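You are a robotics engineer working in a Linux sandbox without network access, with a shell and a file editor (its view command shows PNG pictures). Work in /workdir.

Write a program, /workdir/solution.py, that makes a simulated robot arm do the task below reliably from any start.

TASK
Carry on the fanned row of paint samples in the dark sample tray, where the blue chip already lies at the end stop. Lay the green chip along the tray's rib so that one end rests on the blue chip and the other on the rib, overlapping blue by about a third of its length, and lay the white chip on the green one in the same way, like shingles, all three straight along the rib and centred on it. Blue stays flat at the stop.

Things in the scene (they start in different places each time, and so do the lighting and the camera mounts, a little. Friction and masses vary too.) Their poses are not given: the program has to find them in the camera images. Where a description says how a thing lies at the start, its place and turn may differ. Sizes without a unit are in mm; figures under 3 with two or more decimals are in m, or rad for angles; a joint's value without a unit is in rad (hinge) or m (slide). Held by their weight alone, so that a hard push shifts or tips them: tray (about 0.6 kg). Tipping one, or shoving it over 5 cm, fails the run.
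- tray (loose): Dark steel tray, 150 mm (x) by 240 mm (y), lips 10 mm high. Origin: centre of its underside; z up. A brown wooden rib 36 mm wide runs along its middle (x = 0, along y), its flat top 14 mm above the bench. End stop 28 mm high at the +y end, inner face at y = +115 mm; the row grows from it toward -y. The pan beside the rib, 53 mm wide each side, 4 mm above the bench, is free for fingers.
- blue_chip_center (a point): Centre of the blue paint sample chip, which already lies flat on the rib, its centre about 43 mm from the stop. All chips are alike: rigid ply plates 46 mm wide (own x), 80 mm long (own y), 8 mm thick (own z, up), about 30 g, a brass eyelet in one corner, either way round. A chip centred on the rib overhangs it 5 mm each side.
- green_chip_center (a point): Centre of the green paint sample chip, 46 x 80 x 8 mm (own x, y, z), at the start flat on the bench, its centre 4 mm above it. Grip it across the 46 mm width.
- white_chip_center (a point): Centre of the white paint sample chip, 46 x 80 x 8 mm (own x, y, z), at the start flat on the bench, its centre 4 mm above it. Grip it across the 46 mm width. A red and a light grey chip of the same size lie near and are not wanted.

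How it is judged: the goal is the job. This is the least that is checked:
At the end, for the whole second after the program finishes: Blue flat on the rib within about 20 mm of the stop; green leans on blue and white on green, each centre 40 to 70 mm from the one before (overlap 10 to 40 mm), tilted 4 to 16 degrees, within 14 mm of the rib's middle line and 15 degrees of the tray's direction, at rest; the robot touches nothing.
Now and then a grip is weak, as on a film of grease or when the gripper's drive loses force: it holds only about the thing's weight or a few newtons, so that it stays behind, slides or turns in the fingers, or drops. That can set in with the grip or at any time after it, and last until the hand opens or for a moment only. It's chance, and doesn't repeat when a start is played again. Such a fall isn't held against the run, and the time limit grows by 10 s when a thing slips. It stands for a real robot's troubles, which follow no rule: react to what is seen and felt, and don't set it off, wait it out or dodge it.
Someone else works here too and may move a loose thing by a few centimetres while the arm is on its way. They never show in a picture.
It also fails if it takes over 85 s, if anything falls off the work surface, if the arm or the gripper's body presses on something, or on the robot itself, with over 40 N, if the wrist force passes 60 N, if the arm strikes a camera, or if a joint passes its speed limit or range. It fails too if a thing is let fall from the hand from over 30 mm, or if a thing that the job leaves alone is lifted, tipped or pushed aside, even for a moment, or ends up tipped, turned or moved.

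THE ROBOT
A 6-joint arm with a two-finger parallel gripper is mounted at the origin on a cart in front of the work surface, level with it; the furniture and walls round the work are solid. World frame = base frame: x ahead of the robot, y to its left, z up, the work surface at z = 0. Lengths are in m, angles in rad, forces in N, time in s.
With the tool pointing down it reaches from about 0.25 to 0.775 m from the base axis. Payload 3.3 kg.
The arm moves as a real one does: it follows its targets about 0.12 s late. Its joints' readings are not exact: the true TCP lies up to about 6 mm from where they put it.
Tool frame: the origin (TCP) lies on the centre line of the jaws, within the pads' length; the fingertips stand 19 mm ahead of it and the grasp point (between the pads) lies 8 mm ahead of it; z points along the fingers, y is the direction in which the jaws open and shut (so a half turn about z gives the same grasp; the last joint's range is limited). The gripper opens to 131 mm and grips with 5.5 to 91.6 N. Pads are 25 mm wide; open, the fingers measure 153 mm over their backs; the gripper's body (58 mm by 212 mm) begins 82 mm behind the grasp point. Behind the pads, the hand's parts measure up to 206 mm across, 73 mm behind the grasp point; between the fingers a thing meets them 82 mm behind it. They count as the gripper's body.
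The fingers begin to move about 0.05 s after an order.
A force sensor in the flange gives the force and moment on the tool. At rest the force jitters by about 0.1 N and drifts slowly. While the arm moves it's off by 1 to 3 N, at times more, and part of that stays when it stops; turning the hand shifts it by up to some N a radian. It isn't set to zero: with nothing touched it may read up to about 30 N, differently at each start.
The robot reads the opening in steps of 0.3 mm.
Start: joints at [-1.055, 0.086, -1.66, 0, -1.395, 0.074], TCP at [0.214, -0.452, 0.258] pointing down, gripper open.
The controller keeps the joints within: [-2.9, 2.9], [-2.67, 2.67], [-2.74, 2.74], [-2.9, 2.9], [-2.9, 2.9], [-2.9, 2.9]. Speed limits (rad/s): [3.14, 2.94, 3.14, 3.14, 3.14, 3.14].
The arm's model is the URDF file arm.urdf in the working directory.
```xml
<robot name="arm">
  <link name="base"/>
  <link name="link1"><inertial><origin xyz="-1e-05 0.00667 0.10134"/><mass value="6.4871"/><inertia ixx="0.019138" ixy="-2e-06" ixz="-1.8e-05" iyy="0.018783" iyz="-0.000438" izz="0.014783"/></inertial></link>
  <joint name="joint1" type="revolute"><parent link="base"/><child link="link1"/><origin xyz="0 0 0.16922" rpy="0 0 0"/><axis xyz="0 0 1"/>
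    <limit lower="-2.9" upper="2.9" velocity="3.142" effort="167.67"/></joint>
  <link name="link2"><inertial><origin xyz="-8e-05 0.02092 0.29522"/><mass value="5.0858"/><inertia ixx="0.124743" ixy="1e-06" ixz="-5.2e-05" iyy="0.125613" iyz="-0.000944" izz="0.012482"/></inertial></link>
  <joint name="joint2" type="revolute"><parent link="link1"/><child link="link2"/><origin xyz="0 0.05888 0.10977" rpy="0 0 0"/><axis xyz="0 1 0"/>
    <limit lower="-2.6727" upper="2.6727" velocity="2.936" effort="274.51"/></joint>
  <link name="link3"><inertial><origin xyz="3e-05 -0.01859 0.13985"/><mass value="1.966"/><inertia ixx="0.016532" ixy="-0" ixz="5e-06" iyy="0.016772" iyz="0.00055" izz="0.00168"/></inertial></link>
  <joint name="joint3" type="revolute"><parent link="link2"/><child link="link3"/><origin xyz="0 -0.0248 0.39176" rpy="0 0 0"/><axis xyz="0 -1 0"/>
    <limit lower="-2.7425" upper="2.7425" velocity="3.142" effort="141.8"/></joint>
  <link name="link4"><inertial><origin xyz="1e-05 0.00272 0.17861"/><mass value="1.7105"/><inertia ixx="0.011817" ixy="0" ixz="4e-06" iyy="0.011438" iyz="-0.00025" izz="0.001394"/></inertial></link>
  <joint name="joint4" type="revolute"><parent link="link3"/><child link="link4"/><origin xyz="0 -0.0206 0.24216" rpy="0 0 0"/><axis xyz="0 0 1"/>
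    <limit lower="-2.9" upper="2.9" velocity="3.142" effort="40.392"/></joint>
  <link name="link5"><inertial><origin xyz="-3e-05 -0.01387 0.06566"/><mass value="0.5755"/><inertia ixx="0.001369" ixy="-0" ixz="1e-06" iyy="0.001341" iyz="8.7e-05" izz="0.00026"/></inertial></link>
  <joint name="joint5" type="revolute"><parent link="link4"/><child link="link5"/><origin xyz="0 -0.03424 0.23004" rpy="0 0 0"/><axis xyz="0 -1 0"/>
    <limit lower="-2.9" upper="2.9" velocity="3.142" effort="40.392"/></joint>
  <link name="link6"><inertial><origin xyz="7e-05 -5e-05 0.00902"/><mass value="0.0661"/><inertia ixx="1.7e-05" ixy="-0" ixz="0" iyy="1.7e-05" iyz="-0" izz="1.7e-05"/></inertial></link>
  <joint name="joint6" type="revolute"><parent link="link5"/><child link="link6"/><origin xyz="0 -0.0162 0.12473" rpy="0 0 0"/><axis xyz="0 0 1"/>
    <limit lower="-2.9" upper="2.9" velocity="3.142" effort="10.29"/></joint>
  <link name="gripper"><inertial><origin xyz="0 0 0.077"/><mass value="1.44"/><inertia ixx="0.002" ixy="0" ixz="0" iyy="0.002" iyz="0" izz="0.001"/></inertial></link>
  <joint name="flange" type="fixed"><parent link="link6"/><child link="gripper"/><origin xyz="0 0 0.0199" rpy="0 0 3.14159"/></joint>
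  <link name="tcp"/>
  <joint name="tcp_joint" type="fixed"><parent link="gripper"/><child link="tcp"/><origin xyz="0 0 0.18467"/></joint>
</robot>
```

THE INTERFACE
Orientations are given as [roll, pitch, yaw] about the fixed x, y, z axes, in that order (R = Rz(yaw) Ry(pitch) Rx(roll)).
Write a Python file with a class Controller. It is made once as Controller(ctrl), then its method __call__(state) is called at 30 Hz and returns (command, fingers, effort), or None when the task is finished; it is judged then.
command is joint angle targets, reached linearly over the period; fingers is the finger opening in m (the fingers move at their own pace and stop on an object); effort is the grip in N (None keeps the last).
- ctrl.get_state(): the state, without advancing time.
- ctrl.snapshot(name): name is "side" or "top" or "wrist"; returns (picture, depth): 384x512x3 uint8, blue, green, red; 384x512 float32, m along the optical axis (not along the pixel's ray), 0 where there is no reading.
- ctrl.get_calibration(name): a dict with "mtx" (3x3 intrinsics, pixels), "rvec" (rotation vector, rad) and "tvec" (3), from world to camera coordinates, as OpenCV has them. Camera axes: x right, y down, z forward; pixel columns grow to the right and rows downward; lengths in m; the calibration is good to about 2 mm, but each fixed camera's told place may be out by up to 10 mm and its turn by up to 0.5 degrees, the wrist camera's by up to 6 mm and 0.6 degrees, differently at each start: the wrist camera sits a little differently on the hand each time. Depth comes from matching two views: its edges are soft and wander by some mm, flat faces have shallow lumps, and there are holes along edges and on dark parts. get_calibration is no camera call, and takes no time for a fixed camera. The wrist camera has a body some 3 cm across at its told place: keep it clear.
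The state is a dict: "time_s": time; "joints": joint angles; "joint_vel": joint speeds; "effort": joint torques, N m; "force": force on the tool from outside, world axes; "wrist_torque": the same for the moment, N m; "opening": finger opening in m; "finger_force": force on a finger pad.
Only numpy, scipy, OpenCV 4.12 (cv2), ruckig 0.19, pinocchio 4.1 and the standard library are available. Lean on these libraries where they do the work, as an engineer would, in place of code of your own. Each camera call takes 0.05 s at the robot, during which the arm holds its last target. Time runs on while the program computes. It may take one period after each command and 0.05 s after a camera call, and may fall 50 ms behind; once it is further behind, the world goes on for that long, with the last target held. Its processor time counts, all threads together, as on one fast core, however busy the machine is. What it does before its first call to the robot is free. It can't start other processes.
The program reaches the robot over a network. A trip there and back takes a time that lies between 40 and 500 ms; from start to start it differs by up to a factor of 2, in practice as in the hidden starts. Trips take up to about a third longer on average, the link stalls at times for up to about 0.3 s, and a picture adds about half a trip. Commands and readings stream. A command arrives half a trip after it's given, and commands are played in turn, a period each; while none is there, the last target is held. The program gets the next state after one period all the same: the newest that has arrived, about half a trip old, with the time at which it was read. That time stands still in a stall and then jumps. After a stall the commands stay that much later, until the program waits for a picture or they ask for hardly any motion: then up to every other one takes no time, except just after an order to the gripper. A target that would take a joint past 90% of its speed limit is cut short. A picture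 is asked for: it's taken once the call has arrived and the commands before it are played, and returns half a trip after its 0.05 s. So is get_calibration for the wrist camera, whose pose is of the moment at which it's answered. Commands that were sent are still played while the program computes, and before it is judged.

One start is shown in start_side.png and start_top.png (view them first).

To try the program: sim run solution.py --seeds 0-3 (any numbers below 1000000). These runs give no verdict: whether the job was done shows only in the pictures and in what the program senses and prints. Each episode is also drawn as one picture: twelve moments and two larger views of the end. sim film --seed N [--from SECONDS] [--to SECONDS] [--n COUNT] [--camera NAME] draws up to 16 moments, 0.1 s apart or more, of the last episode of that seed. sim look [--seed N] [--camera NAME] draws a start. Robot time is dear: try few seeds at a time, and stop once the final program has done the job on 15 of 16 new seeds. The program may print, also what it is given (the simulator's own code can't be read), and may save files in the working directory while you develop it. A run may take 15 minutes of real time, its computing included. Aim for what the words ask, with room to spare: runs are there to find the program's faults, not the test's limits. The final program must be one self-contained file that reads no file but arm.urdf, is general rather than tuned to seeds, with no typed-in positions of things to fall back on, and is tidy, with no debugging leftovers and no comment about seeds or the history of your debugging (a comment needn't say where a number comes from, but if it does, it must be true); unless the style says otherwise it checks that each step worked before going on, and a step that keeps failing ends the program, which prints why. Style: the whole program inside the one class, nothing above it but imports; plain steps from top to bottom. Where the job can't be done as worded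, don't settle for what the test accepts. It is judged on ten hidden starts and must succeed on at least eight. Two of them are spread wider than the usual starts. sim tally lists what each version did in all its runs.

View /workdir/start_side.png

View /workdir/start_top.png

```bash
cd /workdir; ls -la; cat arm.urdf | head -60; sim --help; nproc; python3 --version
```

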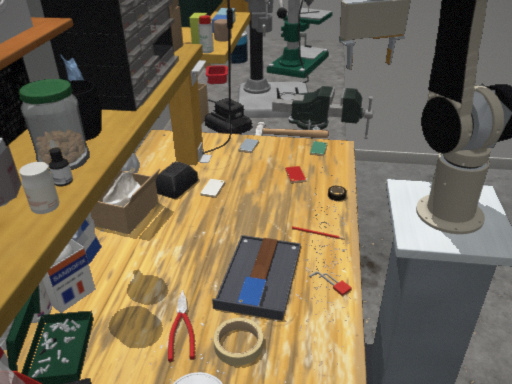

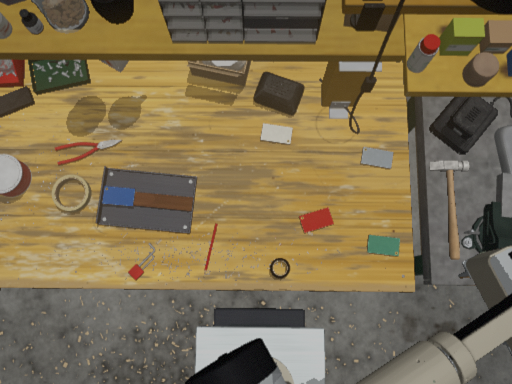

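```text
total 600
drwxr-xr-x  3 agent agent   4096 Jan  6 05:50 .
drwxr-xr-x 23 root  root    4096 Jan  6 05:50 ..
-rw-r--r--  1 agent agent   3051 Jan  1  1970 arm.urdf
drwxr-xr-x  2 agent agent   4096 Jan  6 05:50 pics
-rw-r--r--  1 agent agent 317904 Jan  1  1970 start_side.png
-rw-r--r--  1 agent agent 274955 Jan  1  1970 start_top.png
<robot name="arm">
  <link name="base"/>
  <link name="link1"><inertial><origin xyz="-1e-05 0.00667 0.10134"/><mass value="6.4871"/><inertia ixx="0.019138" ixy="-2e-06" ixz="-1.8e-05" iyy="0.018783" iyz="-0.000438" izz="0.014783"/></inertial></link>
  <joint name="joint1" type="revolute"><parent link="base"/><child link="link1"/><origin xyz="0 0 0.16922" rpy="0 0 0"/><axis xyz="0 0 1"/>
    <limit lower="-2.9" upper="2.9" velocity="3.142" effort="167.67"/></joint>
  <link name="link2"><inertial><origin xyz="-8e-05 0.02092 0.29522"/><mass value="5.0858"/><inertia ixx="0.124743" ixy="1e-06" ixz="-5.2e-05" iyy="0.125613" iyz="-0.000944" izz="0.012482"/></inertial></link>
  <joint name="joint2" type="revolute"><parent link="link1"/><child link="link2"/><origin xyz="0 0.05888 0.10977" rpy="0 0 0"/><axis xyz="0 1 0"/>
    <limit lower="-2.6727" upper="2.6727" velocity="2.936" effort="274.51"/></joint>
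  <link name="link3"><inertial><origin xyz="3e-05 -0.01859 0.13985"/><mass value="1.966"/><inertia ixx="0.016532" ixy="-0" ixz="5e-06" iyy="0.016772" iyz="0.00055" izz="0.00168"/></inertial></link>
  <joint name="joint3" type="revolute"><parent link="link2"/><child link="link3"/><origin xyz="0 -0.0248 0.39176" rpy="0 0 0"/><axis xyz="0 -1 0"/>
    <limit lower="-2.7425" upper="2.7425" velocity="3.142" effort="141.8"/></joint>
  <link name="link4"><inertial><origin xyz="1e-05 0.00272 0.17861"/><mass value="1.7105"/><inertia ixx="0.011817" ixy="0" ixz="4e-06" iyy="0.011438" iyz="-0.00025" izz="0.001394"/></inertial></link>
  <joint name="joint4" type="revolute"><parent link="link3"/><child link="link4"/><origin xyz="0 -0.0206 0.24216" rpy="0 0 0"/><axis xyz="0 0 1"/>
    <limit lower="-2.9" upper="2.9" velocity="3.142" effort="40.392"/></joint>
  <link name="link5"><inertial><origin xyz="-3e-05 -0.01387 0.06566"/><mass value="0.5755"/><inertia ixx="0.001369" ixy="-0" ixz="1e-06" iyy="0.001341" iyz="8.7e-05" izz="0.00026"/></inertial></link>
  <joint name="joint5" type="revolute"><parent link="link4"/><child link="link5"/><origin xyz="0 -0.03424 0.23004" rpy="0 0 0"/><axis xyz="0 -1 0"/>
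    <limit lower="-2.9" upper="2.9" velocity="3.142" effort="40.392"/></joint>
  <link name="link6"><inertial><origin xyz="7e-05 -5e-05 0.00902"/><mass value="0.0661"/><inertia ixx="1.7e-05" ixy="-0" ixz="0" iyy="1.7e-05" iyz="-0" izz="1.7e-05"/></inertial></link>
  <joint name="joint6" type="revolute"><parent link="link5"/><child link="link6"/><origin xyz="0 -0.0162 0.12473" rpy="0 0 0"/><axis xyz="0 0 1"/>
    <limit lower="-2.9" upper="2.9" velocity="3.142" effort="10.29"/></joint>
  <link name="gripper"><inertial><origin xyz="0 0 0.077"/><mass value="1.44"/><inertia ixx="0.002" ixy="0" ixz="0" iyy="0.002" iyz="0" izz="0.001"/></inertial></link>
  <joint name="flange" type="fixed"><parent link="link6"/><child link="gripper"/><origin xyz="0 0 0.0199" rpy="0 0 3.14159"/></joint>
  <link name="tcp"/>
  <joint name="tcp_joint" type="fixed"><parent link="gripper"/><child link="tcp"/><origin xyz="0 0 0.18467"/></joint>
</robot>usage: sim [-h] {run,look,film,tally} ...

positional arguments:
  {run,look,film,tally}

options:
  -h, --help            show this help message and exit
4
Python 3.13.15
```

```bash
cd /workdir; sim run --help; sim look --help; sim film --help; sim tally --help; ls pics; for s in 1 2 3 4 5 6; do sim look --seed $s; done; ls pics
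```

```text
usage: sim run [-h] [--seeds SEEDS] [--film] program

positional arguments:
  program

options:
  -h, --help     show this help message and exit
  --seeds SEEDS
  --film
usage: sim look [-h] [--seed SEED] [--camera CAMERA]

options:
  -h, --help       show this help message and exit
  --seed SEED
  --camera CAMERA
usage: sim film [-h] [--seed SEED] [--from START] [--to STOP] [--n N]
                [--camera CAMERA]

options:
  -h, --help       show this help message and exit
  --seed SEED
  --from START
  --to STOP
  --n N
  --camera CAMERA
usage: sim tally [-h] [program]

positional arguments:
  program

options:
  -h, --help  show this help message and exit
picture: /workdir/pics/look_1.png
picture: /workdir/pics/look_2.png
picture: /workdir/pics/look_3.png
picture: /workdir/pics/look_4.png
picture: /workdir/pics/look_5.png
picture: /workdir/pics/look_6.png
look_1.png
look_2.png
look_3.png
look_4.png
look_5.png
look_6.png
```

```bash
cd /workdir; for s in 1 2 3 4 5 6; do sim look --seed $s --camera top; cp pics/look_$s*.png /tmp/ ; done; ls -la pics; python3 -c "
import cv2,glob
for f in sorted(glob.glob('pics/*')): print(f, cv2.imread(f).shape)"
```

View /workdir/pics/look_1.png

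```text
picture: /workdir/pics/look_7.png
picture: /workdir/pics/look_8.png
picture: /workdir/pics/look_9.png
picture: /workdir/pics/look_10.png
picture: /workdir/pics/look_11.png
picture: /workdir/pics/look_12.png
total 3544
drwxr-xr-x 2 agent agent   4096 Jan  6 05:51 .
drwxr-xr-x 3 agent agent   4096 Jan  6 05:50 ..
-rw-r--r-- 1 agent agent 313150 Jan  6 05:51 look_1.png
-rw-r--r-- 1 agent agent 284983 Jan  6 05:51 look_10.png
-rw-r--r-- 1 agent agent 286721 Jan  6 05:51 look_11.png
-rw-r--r-- 1 agent agent 280922 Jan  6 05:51 look_12.png
-rw-r--r-- 1 agent agent 315181 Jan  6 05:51 look_2.png
-rw-r--r-- 1 agent agent 315653 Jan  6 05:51 look_3.png
-rw-r--r-- 1 agent agent 312289 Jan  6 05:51 look_4.png
-rw-r--r-- 1 agent agent 319658 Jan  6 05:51 look_5.png
-rw-r--r-- 1 agent agent 316159 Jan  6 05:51 look_6.png
-rw-r--r-- 1 agent agent 282600 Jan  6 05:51 look_7.png
-rw-r--r-- 1 agent agent 284339 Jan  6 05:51 look_8.png
-rw-r--r-- 1 agent agent 282030 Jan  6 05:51 look_9.png
pics/look_1.png (384, 512, 3)
pics/look_10.png (384, 512, 3)
pics/look_11.png (384, 512, 3)
pics/look_12.png (384, 512, 3)
pics/look_2.png (384, 512, 3)
pics/look_3.png (384, 512, 3)
pics/look_4.png (384, 512, 3)
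pics/look_5.png (384, 512, 3)
pics/look_6.png (384, 512, 3)
pics/look_7.png (384, 512, 3)
pics/look_8.png (384, 512, 3)
pics/look_9.png (384, 512, 3)
```

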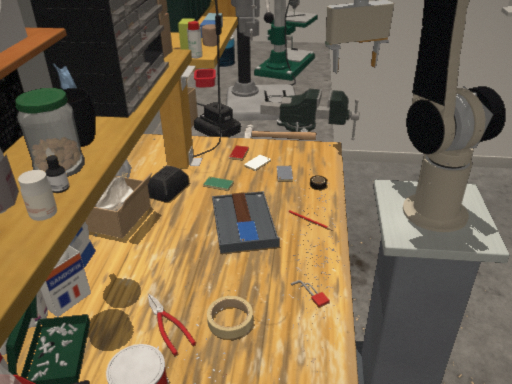

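```bash
cd /workdir; python3 -c "
import cv2,numpy as np
im=[cv2.imread(f'pics/look_{i}.png') for i in range(7,13)]
cv2.imwrite('/tmp/m.png',np.vstack([np.hstack(im[:3]),np.hstack(im[3:])]))"; sim look --seed 1 --camera wrist
```

View /tmp/m.png

View /workdir/pics/look_13.png

```text
picture: /workdir/pics/look_13.png
```

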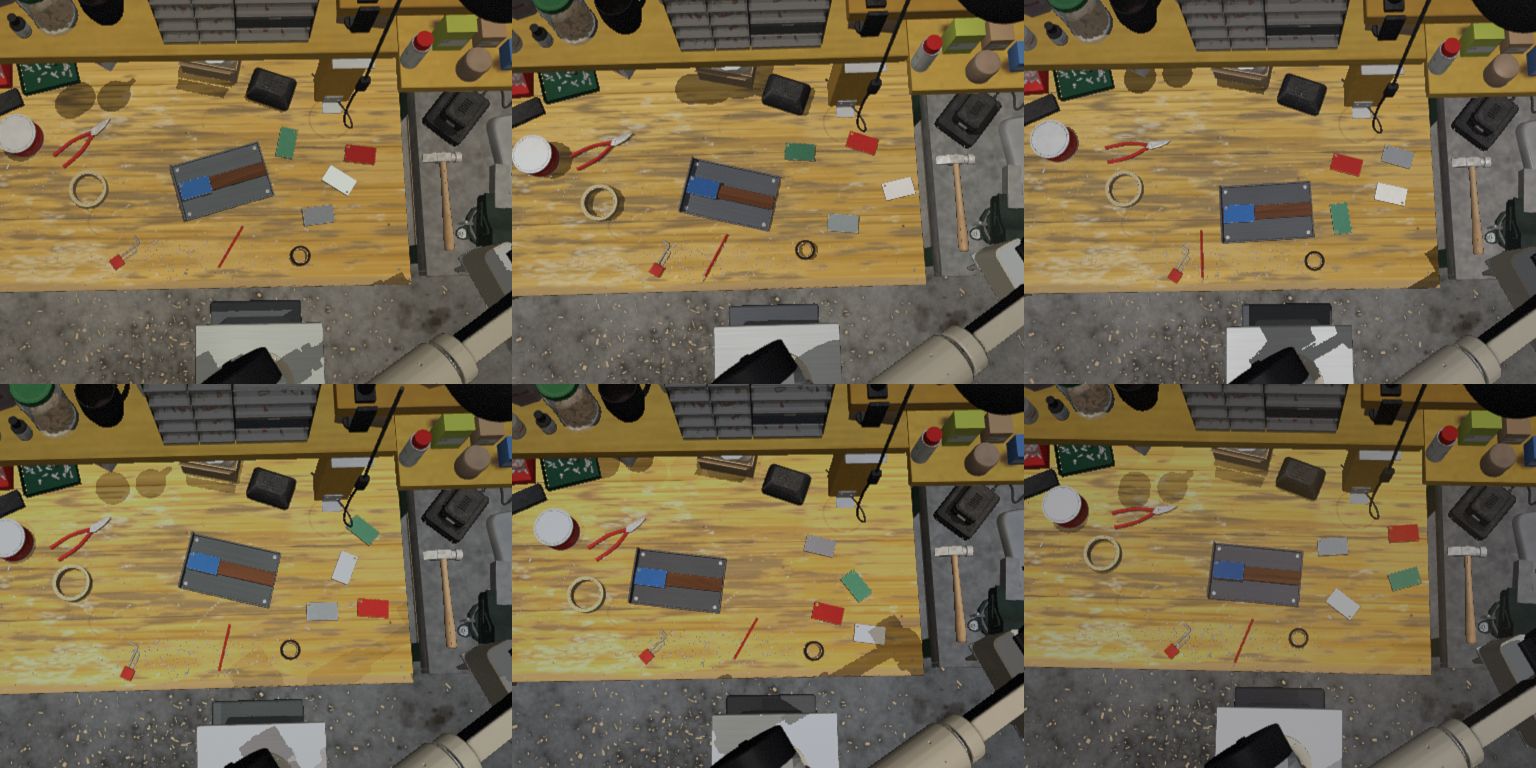

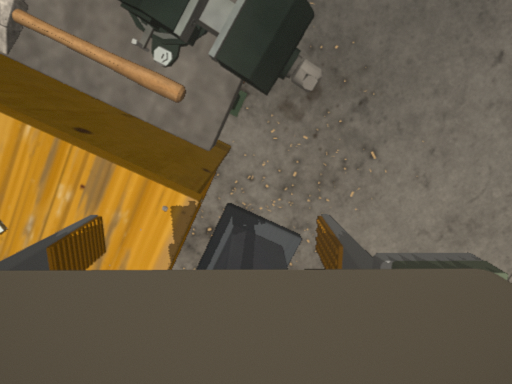

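```bash
cd /workdir; mkdir -p data; cat > probe0.py <<'E'
import numpy as np, pickle, time, os, glob
class Controller:
    def __init__(s, ctrl):
        s.c=ctrl
    def __call__(s, st):
        d={'st':st}
        for n in ['top','side','wrist']:
            t0=s.c.get_state()['time_s']
            d[n]=(s.c.snapshot(n), s.c.get_calibration(n))
            print(n,t0,s.c.get_state()['time_s'])
        k=len(glob.glob('data/p0_*'))
        pickle.dump(d,open(f'data/p0_{k}.pkl','wb'))
        print(st); print({n:d[n][1] for n in ['top','side','wrist']})
        return None
E
sim run probe0.py --seeds 4-5; ls data
```

```text
seed 4: ran (2.35 s)
  peaks (forces smoothed over 0.04 s; joint_speed as a share of its limit): {'wrist_N': 0.02, 'joint_speed': 0.0}
  printed:
    top 0.0 0.225
    side 0.225 0.5
    wrist 0.5 0.9417
    {'time_s': 0.0, 'joints': array([-1.05498575e+00,  8.65144719e-02, -1.66077003e+00,  1.44078492e-04,
           -1.39517954e+00,  7.39967499e-02]), 'joint_vel': array([-0.00010968,  0.00011811, -0.00042411, -0.00032568, -0.00015345,
            0.00016577]), 'effort': array([  0.04386146, -28.66048248,  22.99408256,  -1.01271009,
            -0.09127632,  -0.03702219]), 'force': array([-20.82952457,  -1.72019083,  -6.3132347 ]), 'wrist_torque': array([-0.08691139,  0.56462516,  0.1468921 ]), 'finger_force': 0.0, 'opening': 0.131175}
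    {'top': {'mtx': array([[519.46804193,   0.        , 253.45319037],
           [  0.        , 519.46804193, 192.28953778],
           [  0.        ,   0.        ,   1.        ]]), 'rvec': array([ 2.09256386, -2.16693589,  0.19803701]), 'tvec': array([0.02799092, 0.504991  , 1.25809738])}, 'side': {'mtx': array([[485.80678889,   0.        , 258.35123681],
           [  0.        , 485.80678889, 191.59677679],
           [  0.        ,   0.        ,   1.        ]]), 'rvec': array([ 0.22947214, -2.70857318,  1.4679758 ]), 'tvec': array([0.49890244, 0.09788703, 1.31547914])}, 'wrist': {'mtx': array([[309.84669765,   0.        , 253.82235208],
           [  0.        , 309.84669765, 189.27086838],
           [  0.        ,   0.        ,   1.        ]]), 'rvec': array([-0.6710202 ,  3.00103784,  0.33638098]), 'tvec': array([-0.02328254,  0.45943618,  0.53611611])}}
seed 5: ran (2.28 s)
  peaks (forces smoothed over 0.04 s; joint_speed as a share of its limit): {'wrist_N': 0.02, 'joint_speed': 0.0}
  printed:
    top 0.0 0.1167
    side 0.1167 0.5333
    wrist 0.5333 0.9167
    {'time_s': 0.0, 'joints': array([-1.05497828e+00,  8.64777271e-02, -1.66077904e+00,  6.34455357e-05,
           -1.39517296e+00,  7.39532070e-02]), 'joint_vel': array([ 1.41885523e-04,  6.58568352e-04, -5.58202244e-04, -6.20259107e-04,
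            3.54770835e-04, -1.66374028e-06]), 'effort': array([  0.05056214, -28.78463971,  22.92623105,  -0.98148714,
            -0.10945796,   0.03158604]), 'force': array([  4.10793651, -20.94302816,  -4.08199945]), 'wrist_torque': array([-1.44082498, -0.17568045, -0.55765503]), 'finger_force': 0.0, 'opening': 0.131175}
    {'top': {'mtx': array([[519.46804193,   0.        , 253.45319037],
           [  0.        , 519.46804193, 192.28953778],
           [  0.        ,   0.        ,   1.        ]]), 'rvec': array([ 2.10141067, -2.14872523,  0.20094262]), 'tvec': array([0.02617801, 0.49506561, 1.28992799])}, 'side': {'mtx': array([[485.80678889,   0.        , 258.35123681],
           [  0.        , 485.80678889, 191.59677679],
           [  0.        ,   0.        ,   1.        ]]), 'rvec': array([ 0.11953325, -2.72166023,  1.43442402]), 'tvec': array([0.49105618, 0.03370891, 1.31075756])}, 'wrist': {'mtx': array([[309.84669765,   0.        , 253.82235208],
           [  0.        , 309.84669765, 189.27086838],
           [  0.        ,   0.        ,   1.        ]]), 'rvec': array([-0.67102015,  3.001038  ,  0.33638079]), 'tvec': array([-0.02327846,  0.45944592,  0.53611478])}}
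2 run
p0_0.pkl
p0_1.pkl
```

```bash
cd /workdir; cat > lib.py <<'E'
import numpy as np, cv2, pickle, pinocchio as pin
np.set_printoptions(precision=4,suppress=True,linewidth=160)
M=pin.buildModelFromUrdf('arm.urdf'); D=M.createData(); F=M.getFrameId('tcp')
def fk(q):
    pin.framesForwardKinematics(M,D,np.array(q)); return D.oMf[F].homogeneous.copy()
def campose(c):
    T=np.eye(4); T[:3,:3]=cv2.Rodrigues(np.array(c['rvec']))[0]; T[:3,3]=c['tvec']; return np.linalg.inv(T)
def cloud(dep,c):
    K=c['mtx']; T=campose(c); v,u=np.mgrid[:384,:512]
    P=np.stack([(u-K[0,2])/K[0,0]*dep,(v-K[1,2])/K[1,1]*dep,dep],-1)
    return P@T[:3,:3].T+T[:3,3]
E
cat > a0.py <<'E'
from lib import *
rows=[]
for k in range(2):
    d=pickle.load(open(f'data/p0_{k}.pkl','rb'))
    T=fk(d['st']['joints']); print(T)
    print(np.linalg.inv(T)@campose(d['wrist'][1]))
    print(campose(d['top'][1]));print(campose(d['side'][1]))
    row=[]
    for n,lo,hi in [('top',-.015,.03),('side',-.015,.03),('top',0,.7)]:
        (im,dep),c=d[n]; P=cloud(dep,c)
        z=cv2.applyColorMap(np.clip((P[...,2]-lo)/(hi-lo)*255,0,255).astype('u1'),cv2.COLORMAP_TURBO); z[dep==0]=0
        row.append(z)
    rows.append(np.hstack(row))
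cv2.imwrite('/tmp/m.png',np.vstack(rows))
# plan view of everything above the bench
g=np.zeros((600,800),np.float32)
for n in ['top','side']:
    (im,dep),c=d[n]; P=cloud(dep,c)[dep>0]
    i=((1.1-P[:,0])*500).astype(int); j=((0.8-P[:,1])*500).astype(int); ok=(i>=0)&(i<600)&(j>=0)&(j<800)
    np.maximum.at(g,(i[ok],j[ok]),P[ok,2]+0.03)
g=cv2.dilate(g,np.ones((2,2)))
z=cv2.applyColorMap(np.clip(g/0.8*255,0,255).astype('u1'),cv2.COLORMAP_TURBO)
for x in np.arange(0,1.1,.1): cv2.line(z,(0,int((1.1-x)*500)),(800,int((1.1-x)*500)),(128,128,128)); cv2.putText(z,f'{x:.1f}',(0,int((1.1-x)*500)),0,.4,(255,255,255))
for y in np.arange(-.7,.8,.1): cv2.line(z,(int((.8-y)*500),0),(int((.8-y)*500),600),(128,128,128));cv2.putText(z,f'{y:.1f}',(int((.8-y)*500),590),0,.4,(255,255,255))
cv2.imwrite('/tmp/m2.png',z)
E
python3 a0.py
```

View /tmp/m.png

View /tmp/m2.png

```text
[[ 0.4276 -0.904  -0.0004  0.2137]
 [-0.904  -0.4276  0.0008 -0.4518]
 [-0.0008 -0.     -1.      0.2571]
 [ 0.      0.      0.      1.    ]]
[[-0.002  -0.9754 -0.2205  0.0667]
 [ 1.     -0.0018 -0.0009  0.0246]
 [ 0.0005 -0.2205  0.9754 -0.1641]
 [ 0.      0.      0.      1.    ]]
[[-0.0223 -0.9825  0.1847  0.2487]
 [-0.9998  0.0218 -0.0048  0.0215]
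 [ 0.0006 -0.1848 -0.9828  1.3592]
 [ 0.      0.      0.      1.    ]]
[[-0.995  -0.0394  0.0916  0.3699]
 [-0.0978  0.5633 -0.8204  1.1044]
 [-0.0193 -0.8253 -0.5643  0.777 ]
 [ 0.      0.      0.      1.    ]]
[[ 0.4276 -0.904  -0.0003  0.2137]
 [-0.904  -0.4276  0.0008 -0.4518]
 [-0.0009 -0.0001 -1.      0.2571]
 [ 0.      0.      0.      1.    ]]
[[-0.0019 -0.9754 -0.2204  0.0667]
 [ 1.     -0.0018 -0.0008  0.0246]
 [ 0.0004 -0.2204  0.9754 -0.1641]
 [ 0.      0.      0.      1.    ]]
[[-0.0352 -0.9833  0.1785  0.273 ]
 [-0.9994  0.0341 -0.009   0.022 ]
 [ 0.0027 -0.1787 -0.9839  1.328 ]
 [ 0.      0.      0.      1.    ]]
[[-0.9876 -0.1053  0.1163  0.35  ]
 [-0.155   0.5377 -0.8288  1.1149]
 [ 0.0247 -0.8365 -0.5474  0.7896]
 [ 0.      0.      0.      1.    ]]
```

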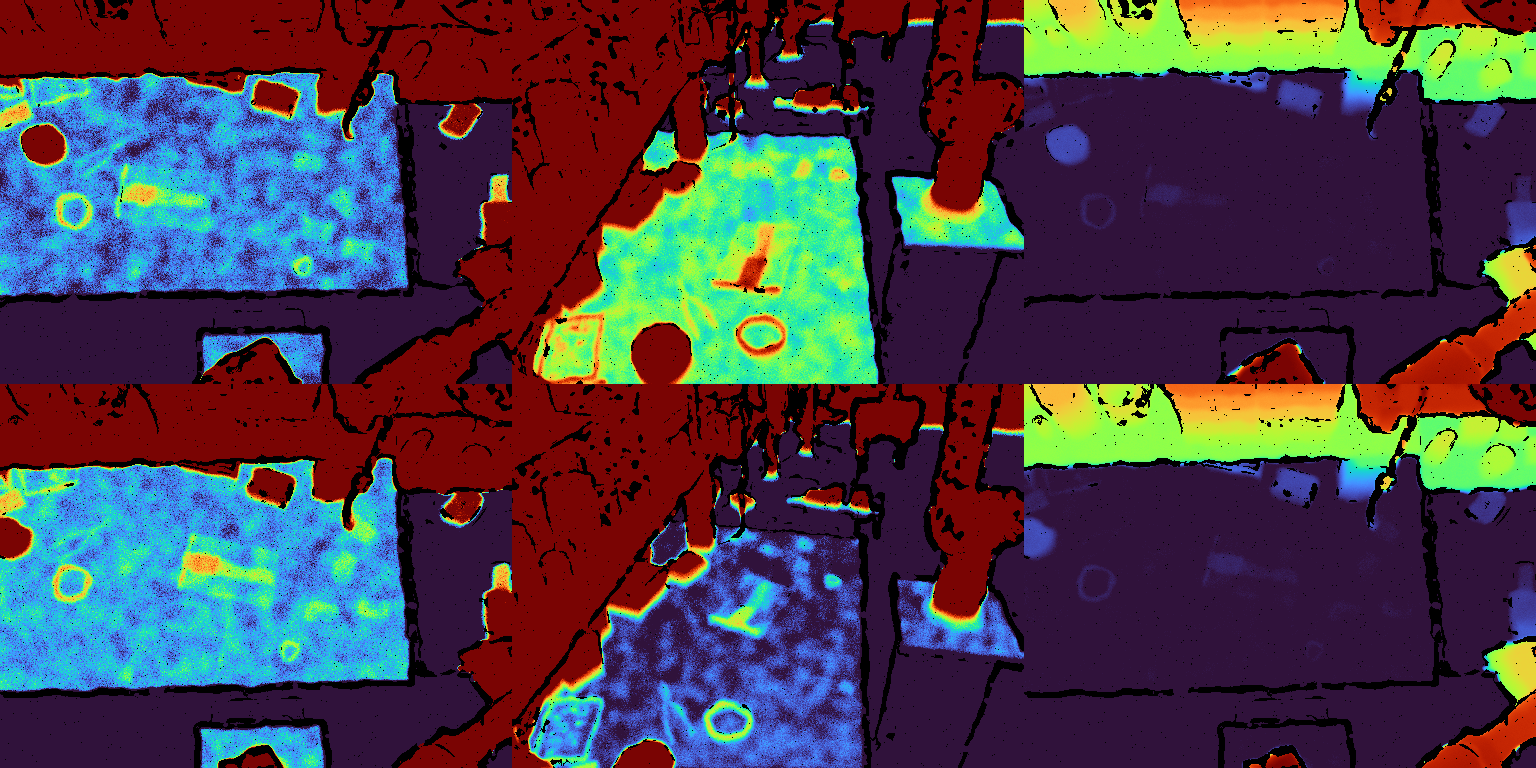

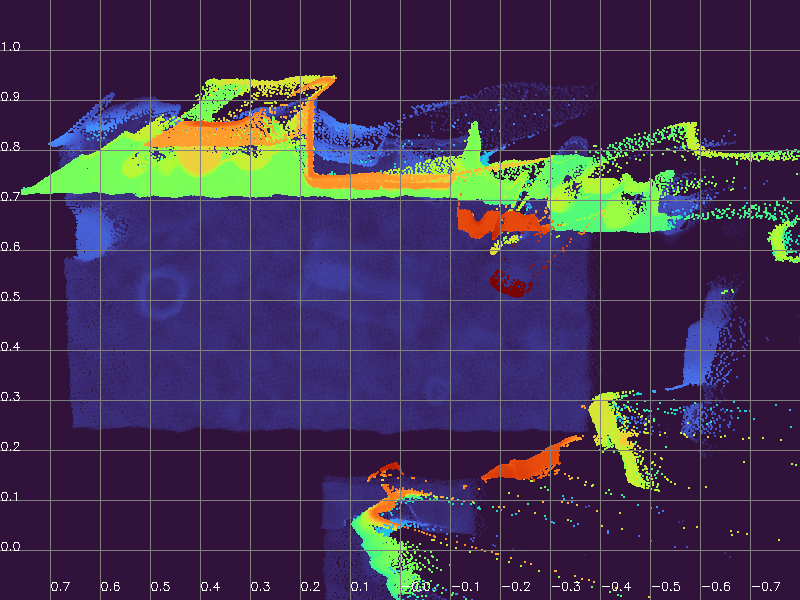

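```bash
cd /workdir; cat > a1.py <<'E'
from lib import *
d=pickle.load(open('data/p0_1.pkl','rb'))
out=[]
for n in ['top','side']:
    (im,dep),c=d[n]; P=cloud(dep,c)
    out.append(cv2.resize(im,None,fx=2,fy=2,interpolation=cv2.INTER_CUBIC))
cv2.imwrite('/tmp/m.png',np.hstack(out))
# elevation views of points near the workspace
Ps=[];Cs=[]
for k in range(2):
  d=pickle.load(open(f'data/p0_{k}.pkl','rb'))
  for n in ['top','side']:
    (im,dep),c=d[n]; P=cloud(dep,c); Ps.append(P[dep>0]); Cs.append(im[dep>0])
P=np.vstack(Ps);C=np.vstack(Cs)
ims=[]
for lo,hi in [(-.55,-.3),(-.3,-.1),(-.1,.4)]:
    g=np.full((700,500,3),255,np.uint8)
    m=(P[:,1]>lo)&(P[:,1]<hi)
    i=((.95-P[m,2])*700).astype(int); j=((P[m,0]-.25)*700).astype(int); ok=(i>=0)&(i<700)&(j>=0)&(j<500)
    for x in np.arange(.3,1,.1): cv2.line(g,(int((x-.25)*700),0),(int((x-.25)*700),700),(200,200,200)); cv2.putText(g,f'{x:.1f}',(int((x-.25)*700),695),0,.4,(0,0,0))
    for z in np.arange(0,1,.1): cv2.line(g,(0,int((.95-z)*700)),(500,int((.95-z)*700)),(200,200,200)); cv2.putText(g,f'{z:.1f}',(0,int((.95-z)*700)),0,.4,(0,0,0))
    g[i[ok],j[ok]]=C[m][ok]; ims.append(g)
cv2.imwrite('/tmp/m2.png',np.hstack(ims))
E
python3 a1.py
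```

View /tmp/m.png

View /tmp/m2.png

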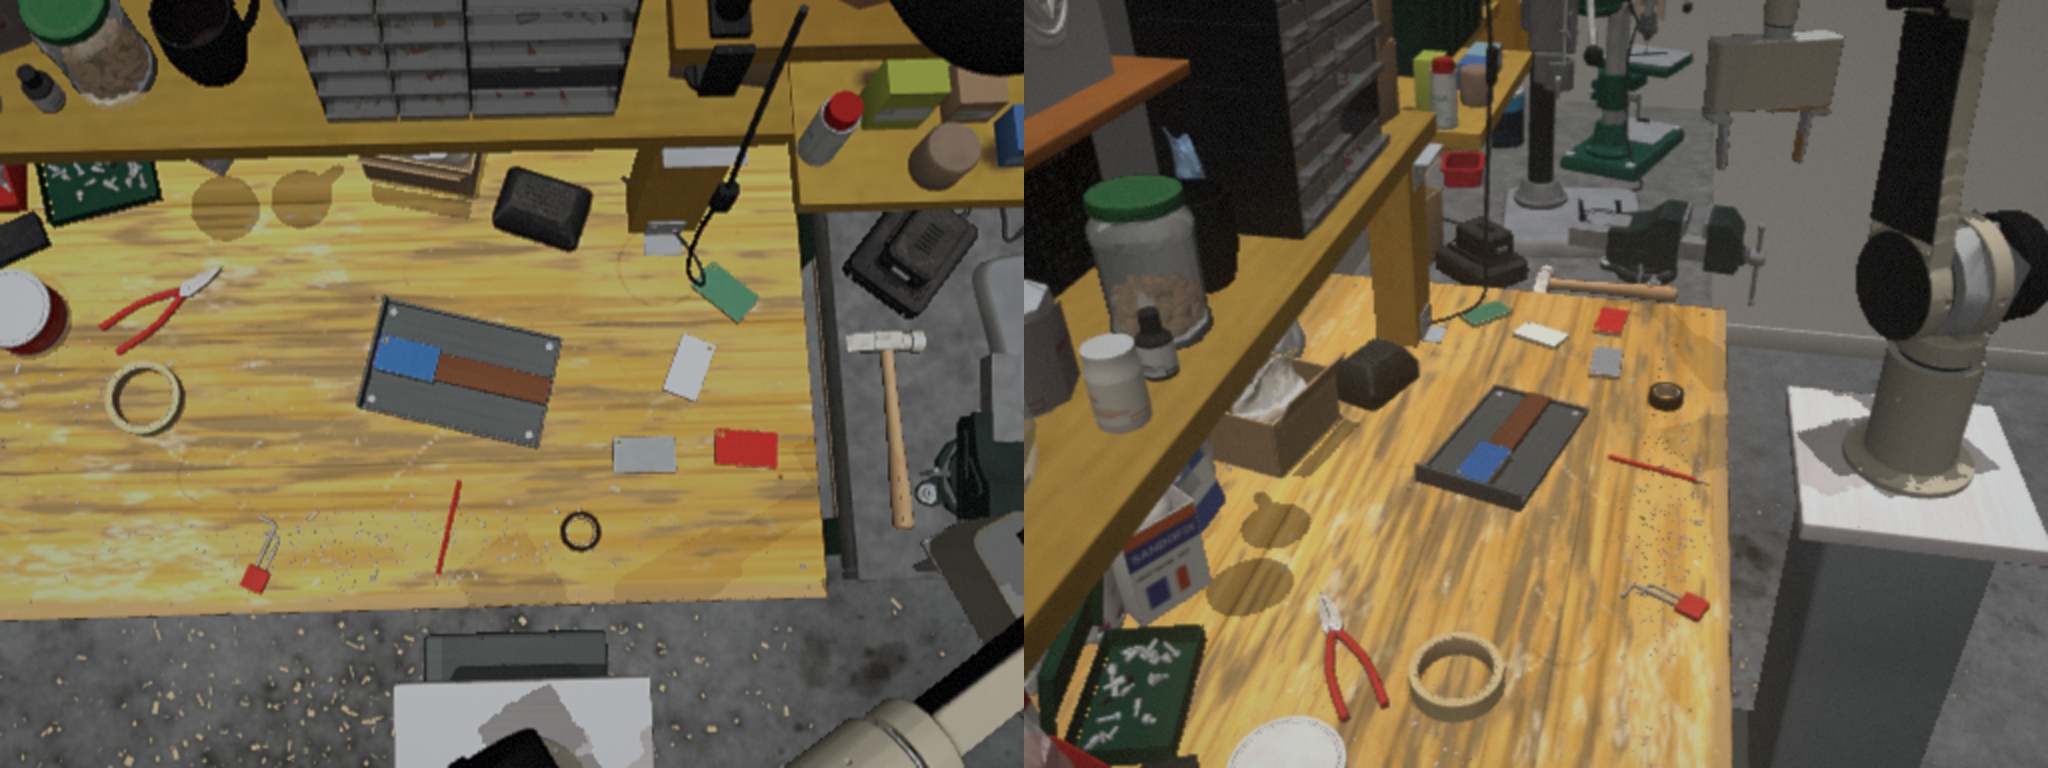

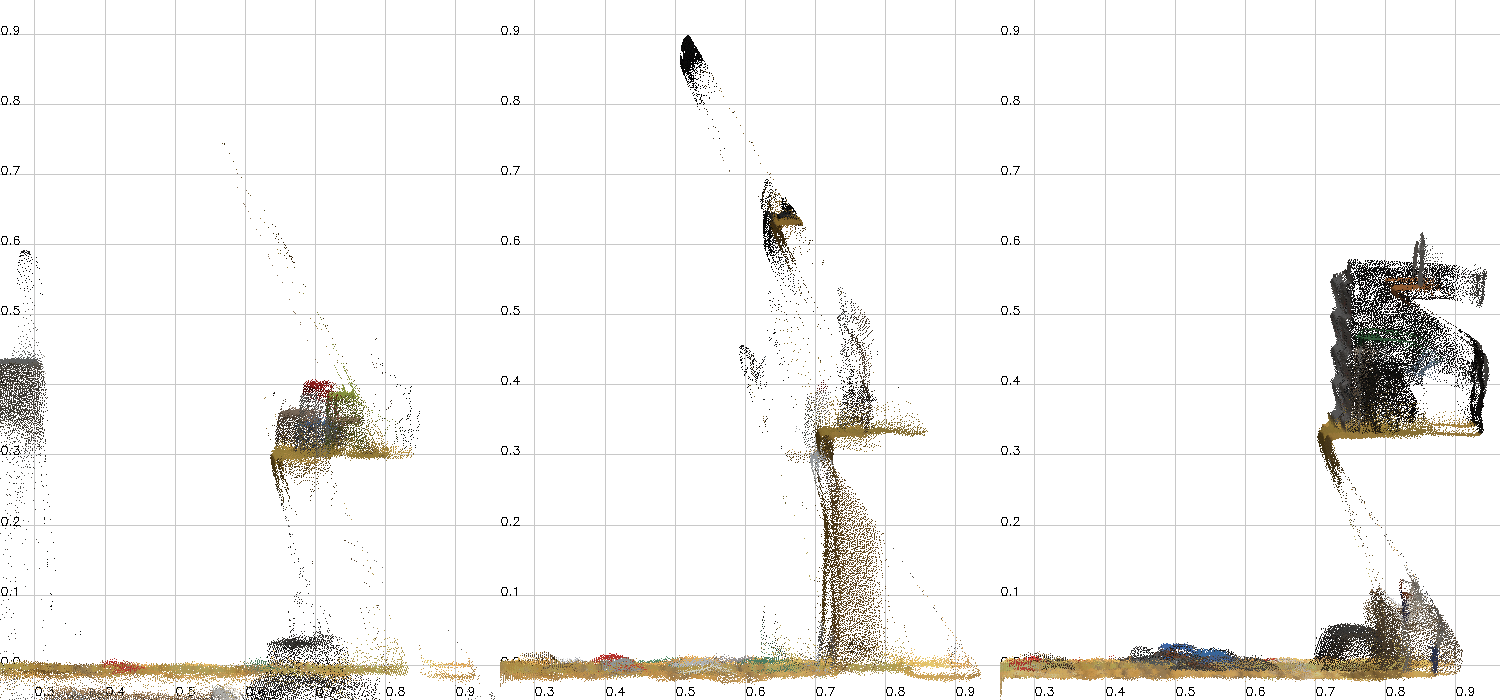

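```bash
cd /workdir; mkdir -p looks; time (for s in $(seq 10 57); do f=$(sim look --seed $s --camera top | sed 's/picture: //'); mv $f looks/top_$s.png; done); python3 -c "
import cv2,numpy as np
for k in range(2):
  im=[cv2.putText(cv2.imread(f'looks/top_{i}.png')[60:300,90:440].copy(),str(i),(5,230),0,.6,(255,255,255),2) for i in range(10+24*k,34+24*k)]
  cv2.imwrite(f'/tmp/m{k}.png',np.vstack([np.hstack(im[i:i+4]) for i in range(0,24,4)]))"; sim tally
```

View /tmp/m0.png

View /tmp/m1.png

```text
version 1, probe0.py: 2 runs, on seeds 4-5; peak wrist force 0 N, highest fall 0 mm, largest shift of a thing to be left alone 0 mm
The program as it stands hasn't run.

real	3m28.346s
user	0m2.476s
sys	0m0.694s
```

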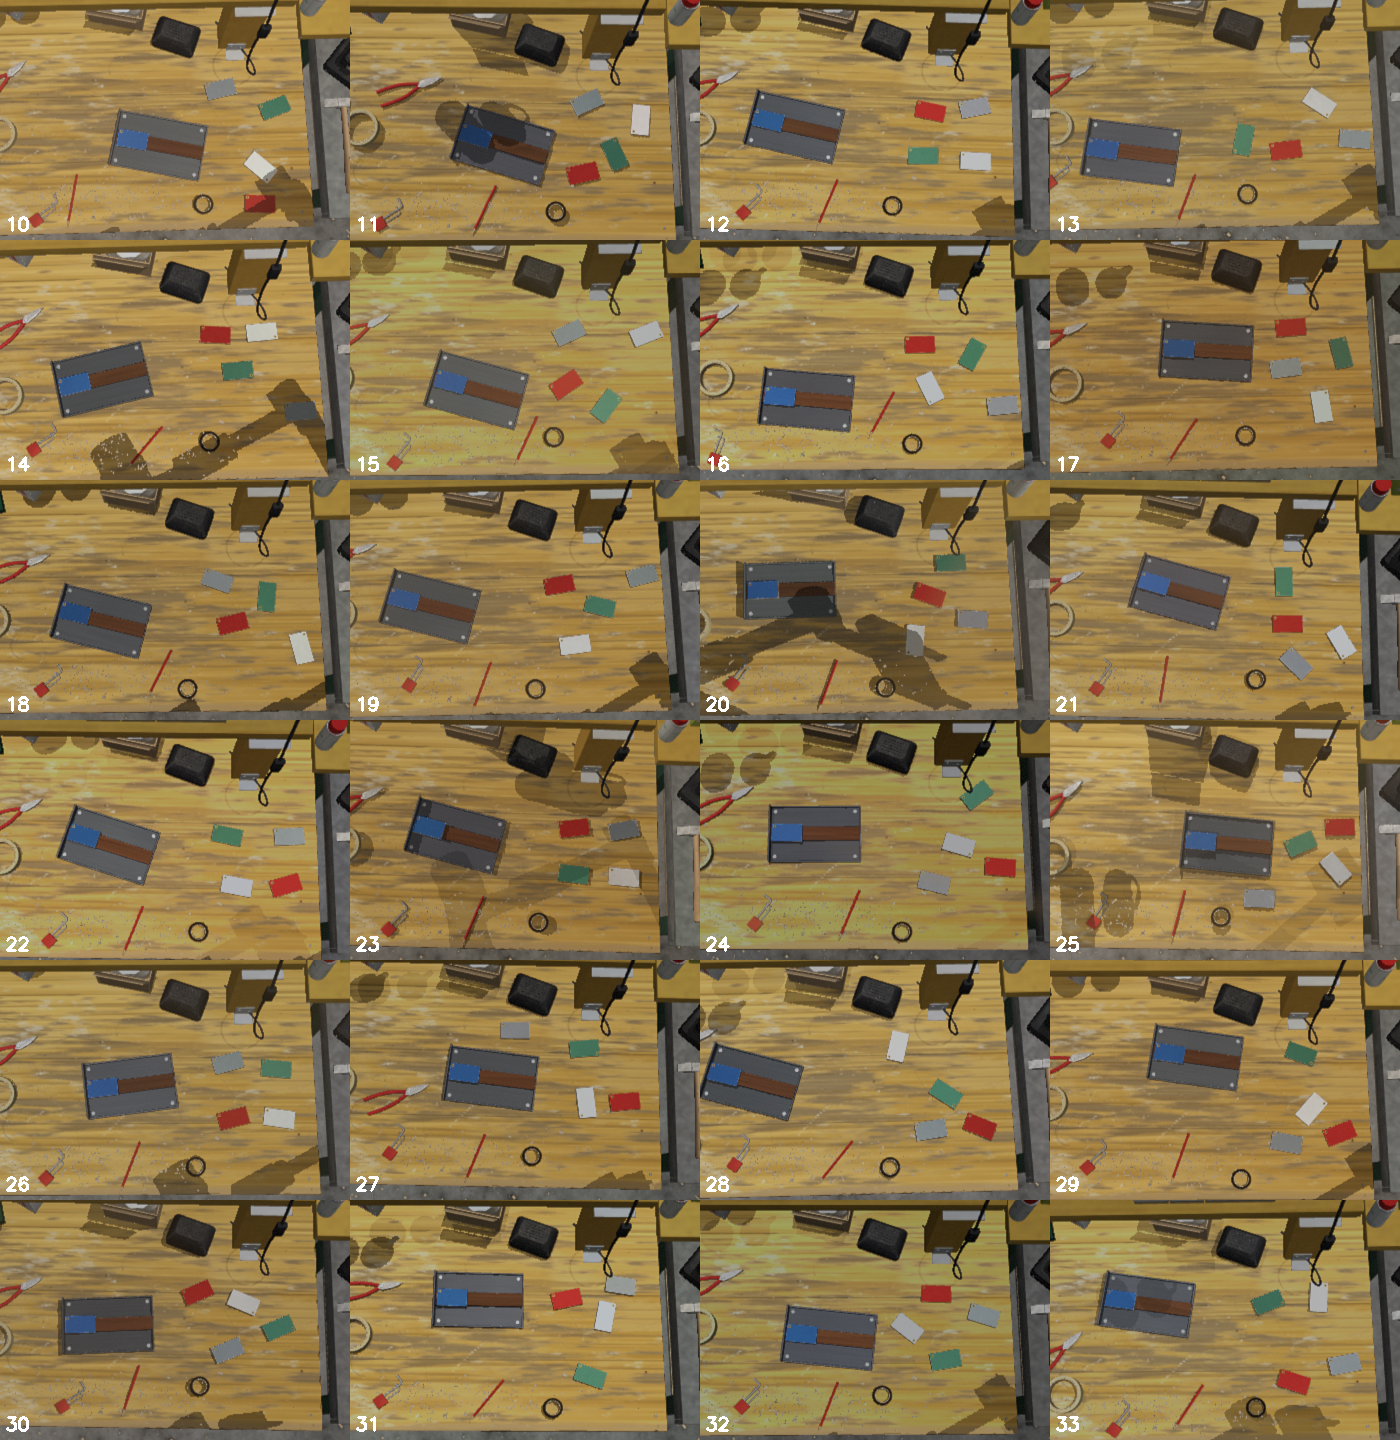

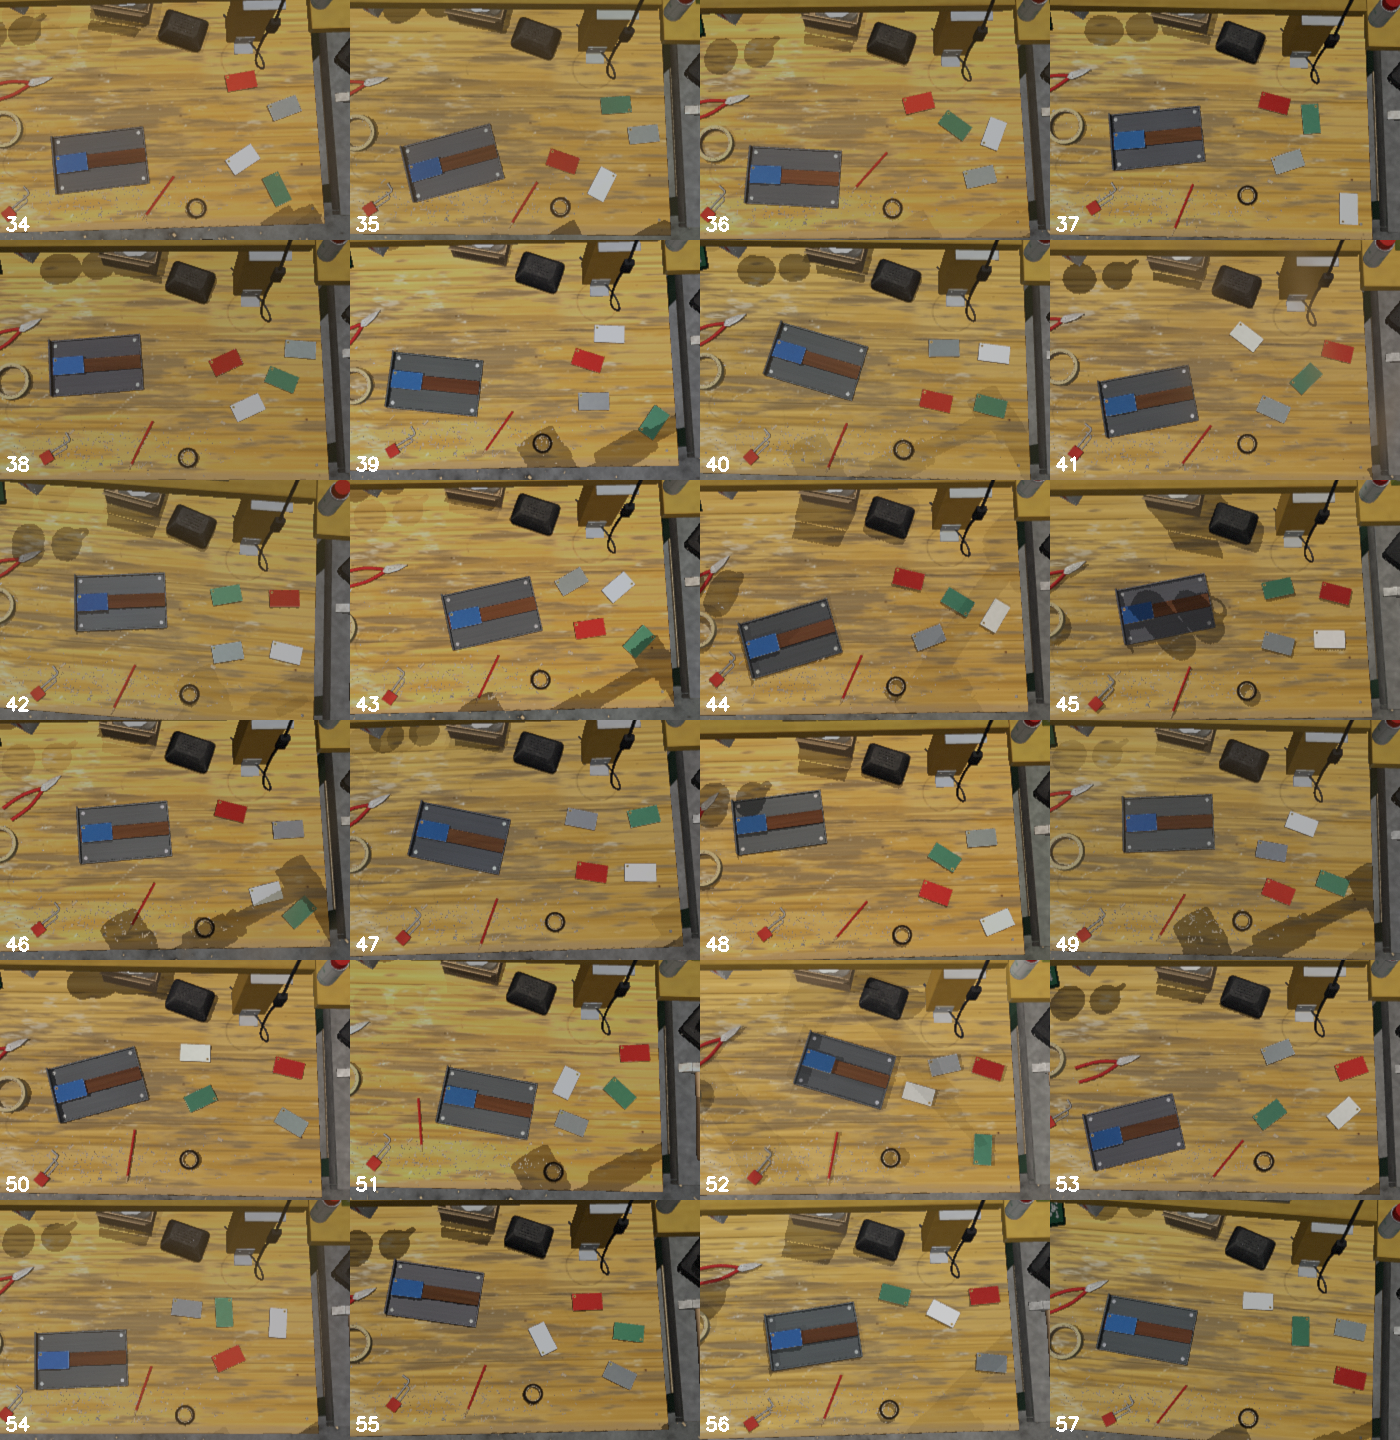

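```bash
cd /workdir; cat > probe1.py <<'E'
import numpy as np, pickle, glob, cv2, pinocchio as pin, ruckig
from scipy.spatial.transform import Rotation as Ro
class Controller:
    def __init__(s, ctrl):
        s.c=ctrl
        s.M=pin.buildModelFromUrdf('arm.urdf'); s.D=s.M.createData(); s.F=s.M.getFrameId('tcp')
        s.TIP=np.diag([1.,-1,-1,1]); s.TIP[2,3]=.019
        s.g=s.job(); s.shots=[]; s.log=[]; s.open=.131; s.eff=20; s.tag=''
    def fk(s,q):
        pin.framesForwardKinematics(s.M,s.D,np.array(q)); return s.D.oMf[s.F].homogeneous@s.TIP
    def mat(s,p):
        T=np.eye(4); T[:3,:3]=Ro.from_euler('xyz',p[3:]).as_matrix(); T[:3,3]=p[:3]; return T
    def ik(s,p,q):
        G=pin.SE3(s.mat(p)@np.linalg.inv(s.TIP)); q=q.copy()
        for i in range(20):
            pin.framesForwardKinematics(s.M,s.D,q); e=pin.log6(s.D.oMf[s.F].actInv(G)).vector
            if np.linalg.norm(e)<1e-6: break
            q+=np.linalg.solve(pin.computeFrameJacobian(s.M,s.D,q,s.F),e)
        return q
    def __call__(s, st):
        s.st=st
        try: next(s.g)
        except StopIteration:
            pickle.dump((s.shots,s.log),open(f'data/p1_{len(glob.glob("data/p1_*"))}.pkl','wb')); return None
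        s.log.append((s.tag,st,s.q.copy(),s.p.copy(),s.open))
        return s.q,s.open,s.eff
    def move(s,p,v=.35):
        i=ruckig.InputParameter(6); i.current_position=list(s.p); i.target_position=list(p)
        i.max_velocity=[v]*3+[1.5]*3; i.max_acceleration=[1.]*3+[4.]*3; i.max_jerk=[8.]*3+[30.]*3; i.synchronization=ruckig.Synchronization.Phase
        tr=ruckig.Trajectory(6); ruckig.Ruckig(6).calculate(i,tr)
        for t in np.arange(1/30,tr.duration+1/30,1/30):
            s.p=np.array(tr.at_time(min(t,tr.duration))[0]); s.q=s.ik(s.p,s.q); yield
    def wait(s,t):
        for i in range(int(t*30)): yield
    def shot(s,name,cam='wrist'):
        im,d=s.c.snapshot(cam); st=s.c.get_state()
        s.shots.append(dict(name=name,im=im,dep=d,st=st,cal=s.c.get_calibration(cam),cam=cam)); return s.shots[-1]
    def blob(s,sh,lo,hi,z):
        h=cv2.cvtColor(sh['im'],cv2.COLOR_BGR2HSV); m=cv2.inRange(h,lo,hi)
        n,l,stt,_=cv2.connectedComponentsWithStats(m); c=sh['cal']; R=cv2.Rodrigues(np.array(c['rvec']))[0]; o=-R.T@np.array(c['tvec']); best=None
        for k in range(1,n):
            if stt[k,4]<150: continue
            v,u=np.nonzero(l==k); r=np.c_[u,v,np.ones(len(u))]@np.linalg.inv(c['mtx']).T@R; P=o+r*((z-o[2])/r[:,2])[:,None]
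            (x,y),(a,b),an=cv2.minAreaRect((P[:,:2]*1000).astype('f4'))
            if a<b: a,b,an=b,a,an+90
            e=abs(a-80)+abs(b-46)
            if 250<x<660 and (best is None or e<best[0]): best=(e,x/1000,y/1000,np.radians(an%180),a,b)
        print(sh['name'],best); return best[1:4]
    def job(s):
        s.q=np.array(s.st['joints']); T=s.fk(s.q); s.p=np.r_[T[:3,3],Ro.from_matrix(T[:3,:3]).as_euler('xyz')]
        top=s.shot('top','top'); s.shot('start')
        G=((55,70,30),(92,255,255)); B=((100,100,30),(125,255,255))
        g=s.blob(top,*G,.008); b=s.blob(top,*B,.022)
        yield from s.move([.42,-.2,.2,0,0,0]); yield from s.wait(.5); s.shot('high')
        yaw=g[2] if g[2]<2.0 else g[2]-np.pi
        for z in (.10,.05):
            yield from s.move([g[0],g[1],z,0,0,yaw]); yield from s.wait(.5); sh=s.shot(f'g{z}'); g2=s.blob(sh,*G,.008)
        for o in (.1,.066,.046,.02,0,.066):
            s.tag=f'open{o}'; s.open=o; yield from s.wait(1); s.shot(f'o{o}')
        yaw=yaw+(g2[2]-yaw+np.pi/2)%np.pi-np.pi/2
        s.tag='';yield from s.move([g2[0],g2[1],.025,0,0,yaw]); yield from s.wait(.5); s.blob(s.shot('g25'),*G,.008)
        yield from s.move([g2[0],g2[1],.009,0,0,yaw]); yield from s.wait(.7); f0=s.st['force'][2]; s.tag='touch'
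        while s.st['force'][2]-f0<4 and s.p[2]>-.008:
            s.p[2]-=.003/30; s.q=s.ik(s.p,s.q); yield
        yield from s.wait(.6); s.shot('touch'); zc=s.p[2]; print('touch',zc,s.fk(s.st['joints'])[2,3],s.st['force'][2]-f0)
        s.tag='up'; yield from s.move(s.p+[0,0,.0025,0,0,0],.005); yield from s.wait(.3)
        s.tag='close'; s.open=0.03; yield from s.wait(1); s.shot('closed'); print(s.st['opening'],s.st['finger_force'])
        s.tag='lift'; yield from s.move(s.p+[0,0,.04,0,0,0]); yield from s.wait(.5); s.shot('held')
        u=np.array([np.cos(b[2]),np.sin(b[2])]); c=np.array(b[:2])-.053*u
        for back,z in((.06,.05),(0,.05),(0,.035)):
            s.tag='carry'; yield from s.move([*(c-back*u),z,0,-.15,b[2]]); yield from s.wait(.5); s.shot(f'tray{back}_{z}')
        s.shot('side','side')
        b=s.blob(s.shots[-4],*B,.022); u=np.array([np.cos(b[2]),np.sin(b[2])]); c=np.array(b[:2])-.053*u
        yield from s.move([*c,.030,0,-.15,b[2]]); yield from s.wait(.7); f0=s.st['force'][2]; s.tag='place'
        while s.st['force'][2]-f0<3 and s.p[2]>.008:
            s.p[2]-=.004/30; s.q=s.ik(s.p,s.q); yield
        yield from s.wait(.6); s.shot('placed'); print('place',s.p[2],s.fk(s.st['joints'])[2,3],s.st['force'][2]-f0)
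        s.tag='rel'; s.open=.066; yield from s.wait(.7)
        yield from s.move([*c,.06,0,-.15,b[2]]); yield from s.wait(.5); s.shot('after')
        yield from s.move([*(c-.04*u),.09,0,0,b[2]]); yield from s.wait(.5); s.shot('after2')
E
sim run probe1.py --seeds 12
```

```text
seed 12: ran (39.63 s)
  peaks (forces smoothed over 0.04 s; joint_speed as a share of its limit): {'wrist_N': 17.13, 'joint_speed': 0.44}
  printed:
    top (9.113822937011719, 0.4431141357421875, -0.14132041931152345, np.float64(1.5932832496882257), 77.06436157226562, 39.821815490722656)
    top (0.3217620849609375, 0.527039306640625, 0.26881689453125, np.float64(1.3599755680562073), 80.17811584472656, 45.856353759765625)
    g0.1 (0.7243232727050781, 0.444256103515625, -0.1508011474609375, np.float64(1.5909272176508598), 80.05699920654297, 45.33267593383789)
    g0.05 (9.259326934814453, 0.44478237915039065, -0.14658468627929688, np.float64(1.5851934099776759), 70.80364227294922, 45.93703079223633)
    g25 (15.929813385009766, 0.4446328430175781, -0.1433006591796875, np.float64(1.5819643011485223), 64.0709457397461, 46.00075912475586)
    touch 0.0014000000000000024 0.0023126429908202906 14.808403204923565
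    0.045925 23.339885055670493
    tray0.06_0.05 (4.229518890380859, 0.5297184448242187, 0.26429962158203124, np.float64(1.3576865810992844), 82.58456420898438, 47.644954681396484)
    place 0.021866666666666715 0.023318972354190518 16.725649586127386
seed 12 drawn, picture: /workdir/pics/film_3_12.png
1 run
```

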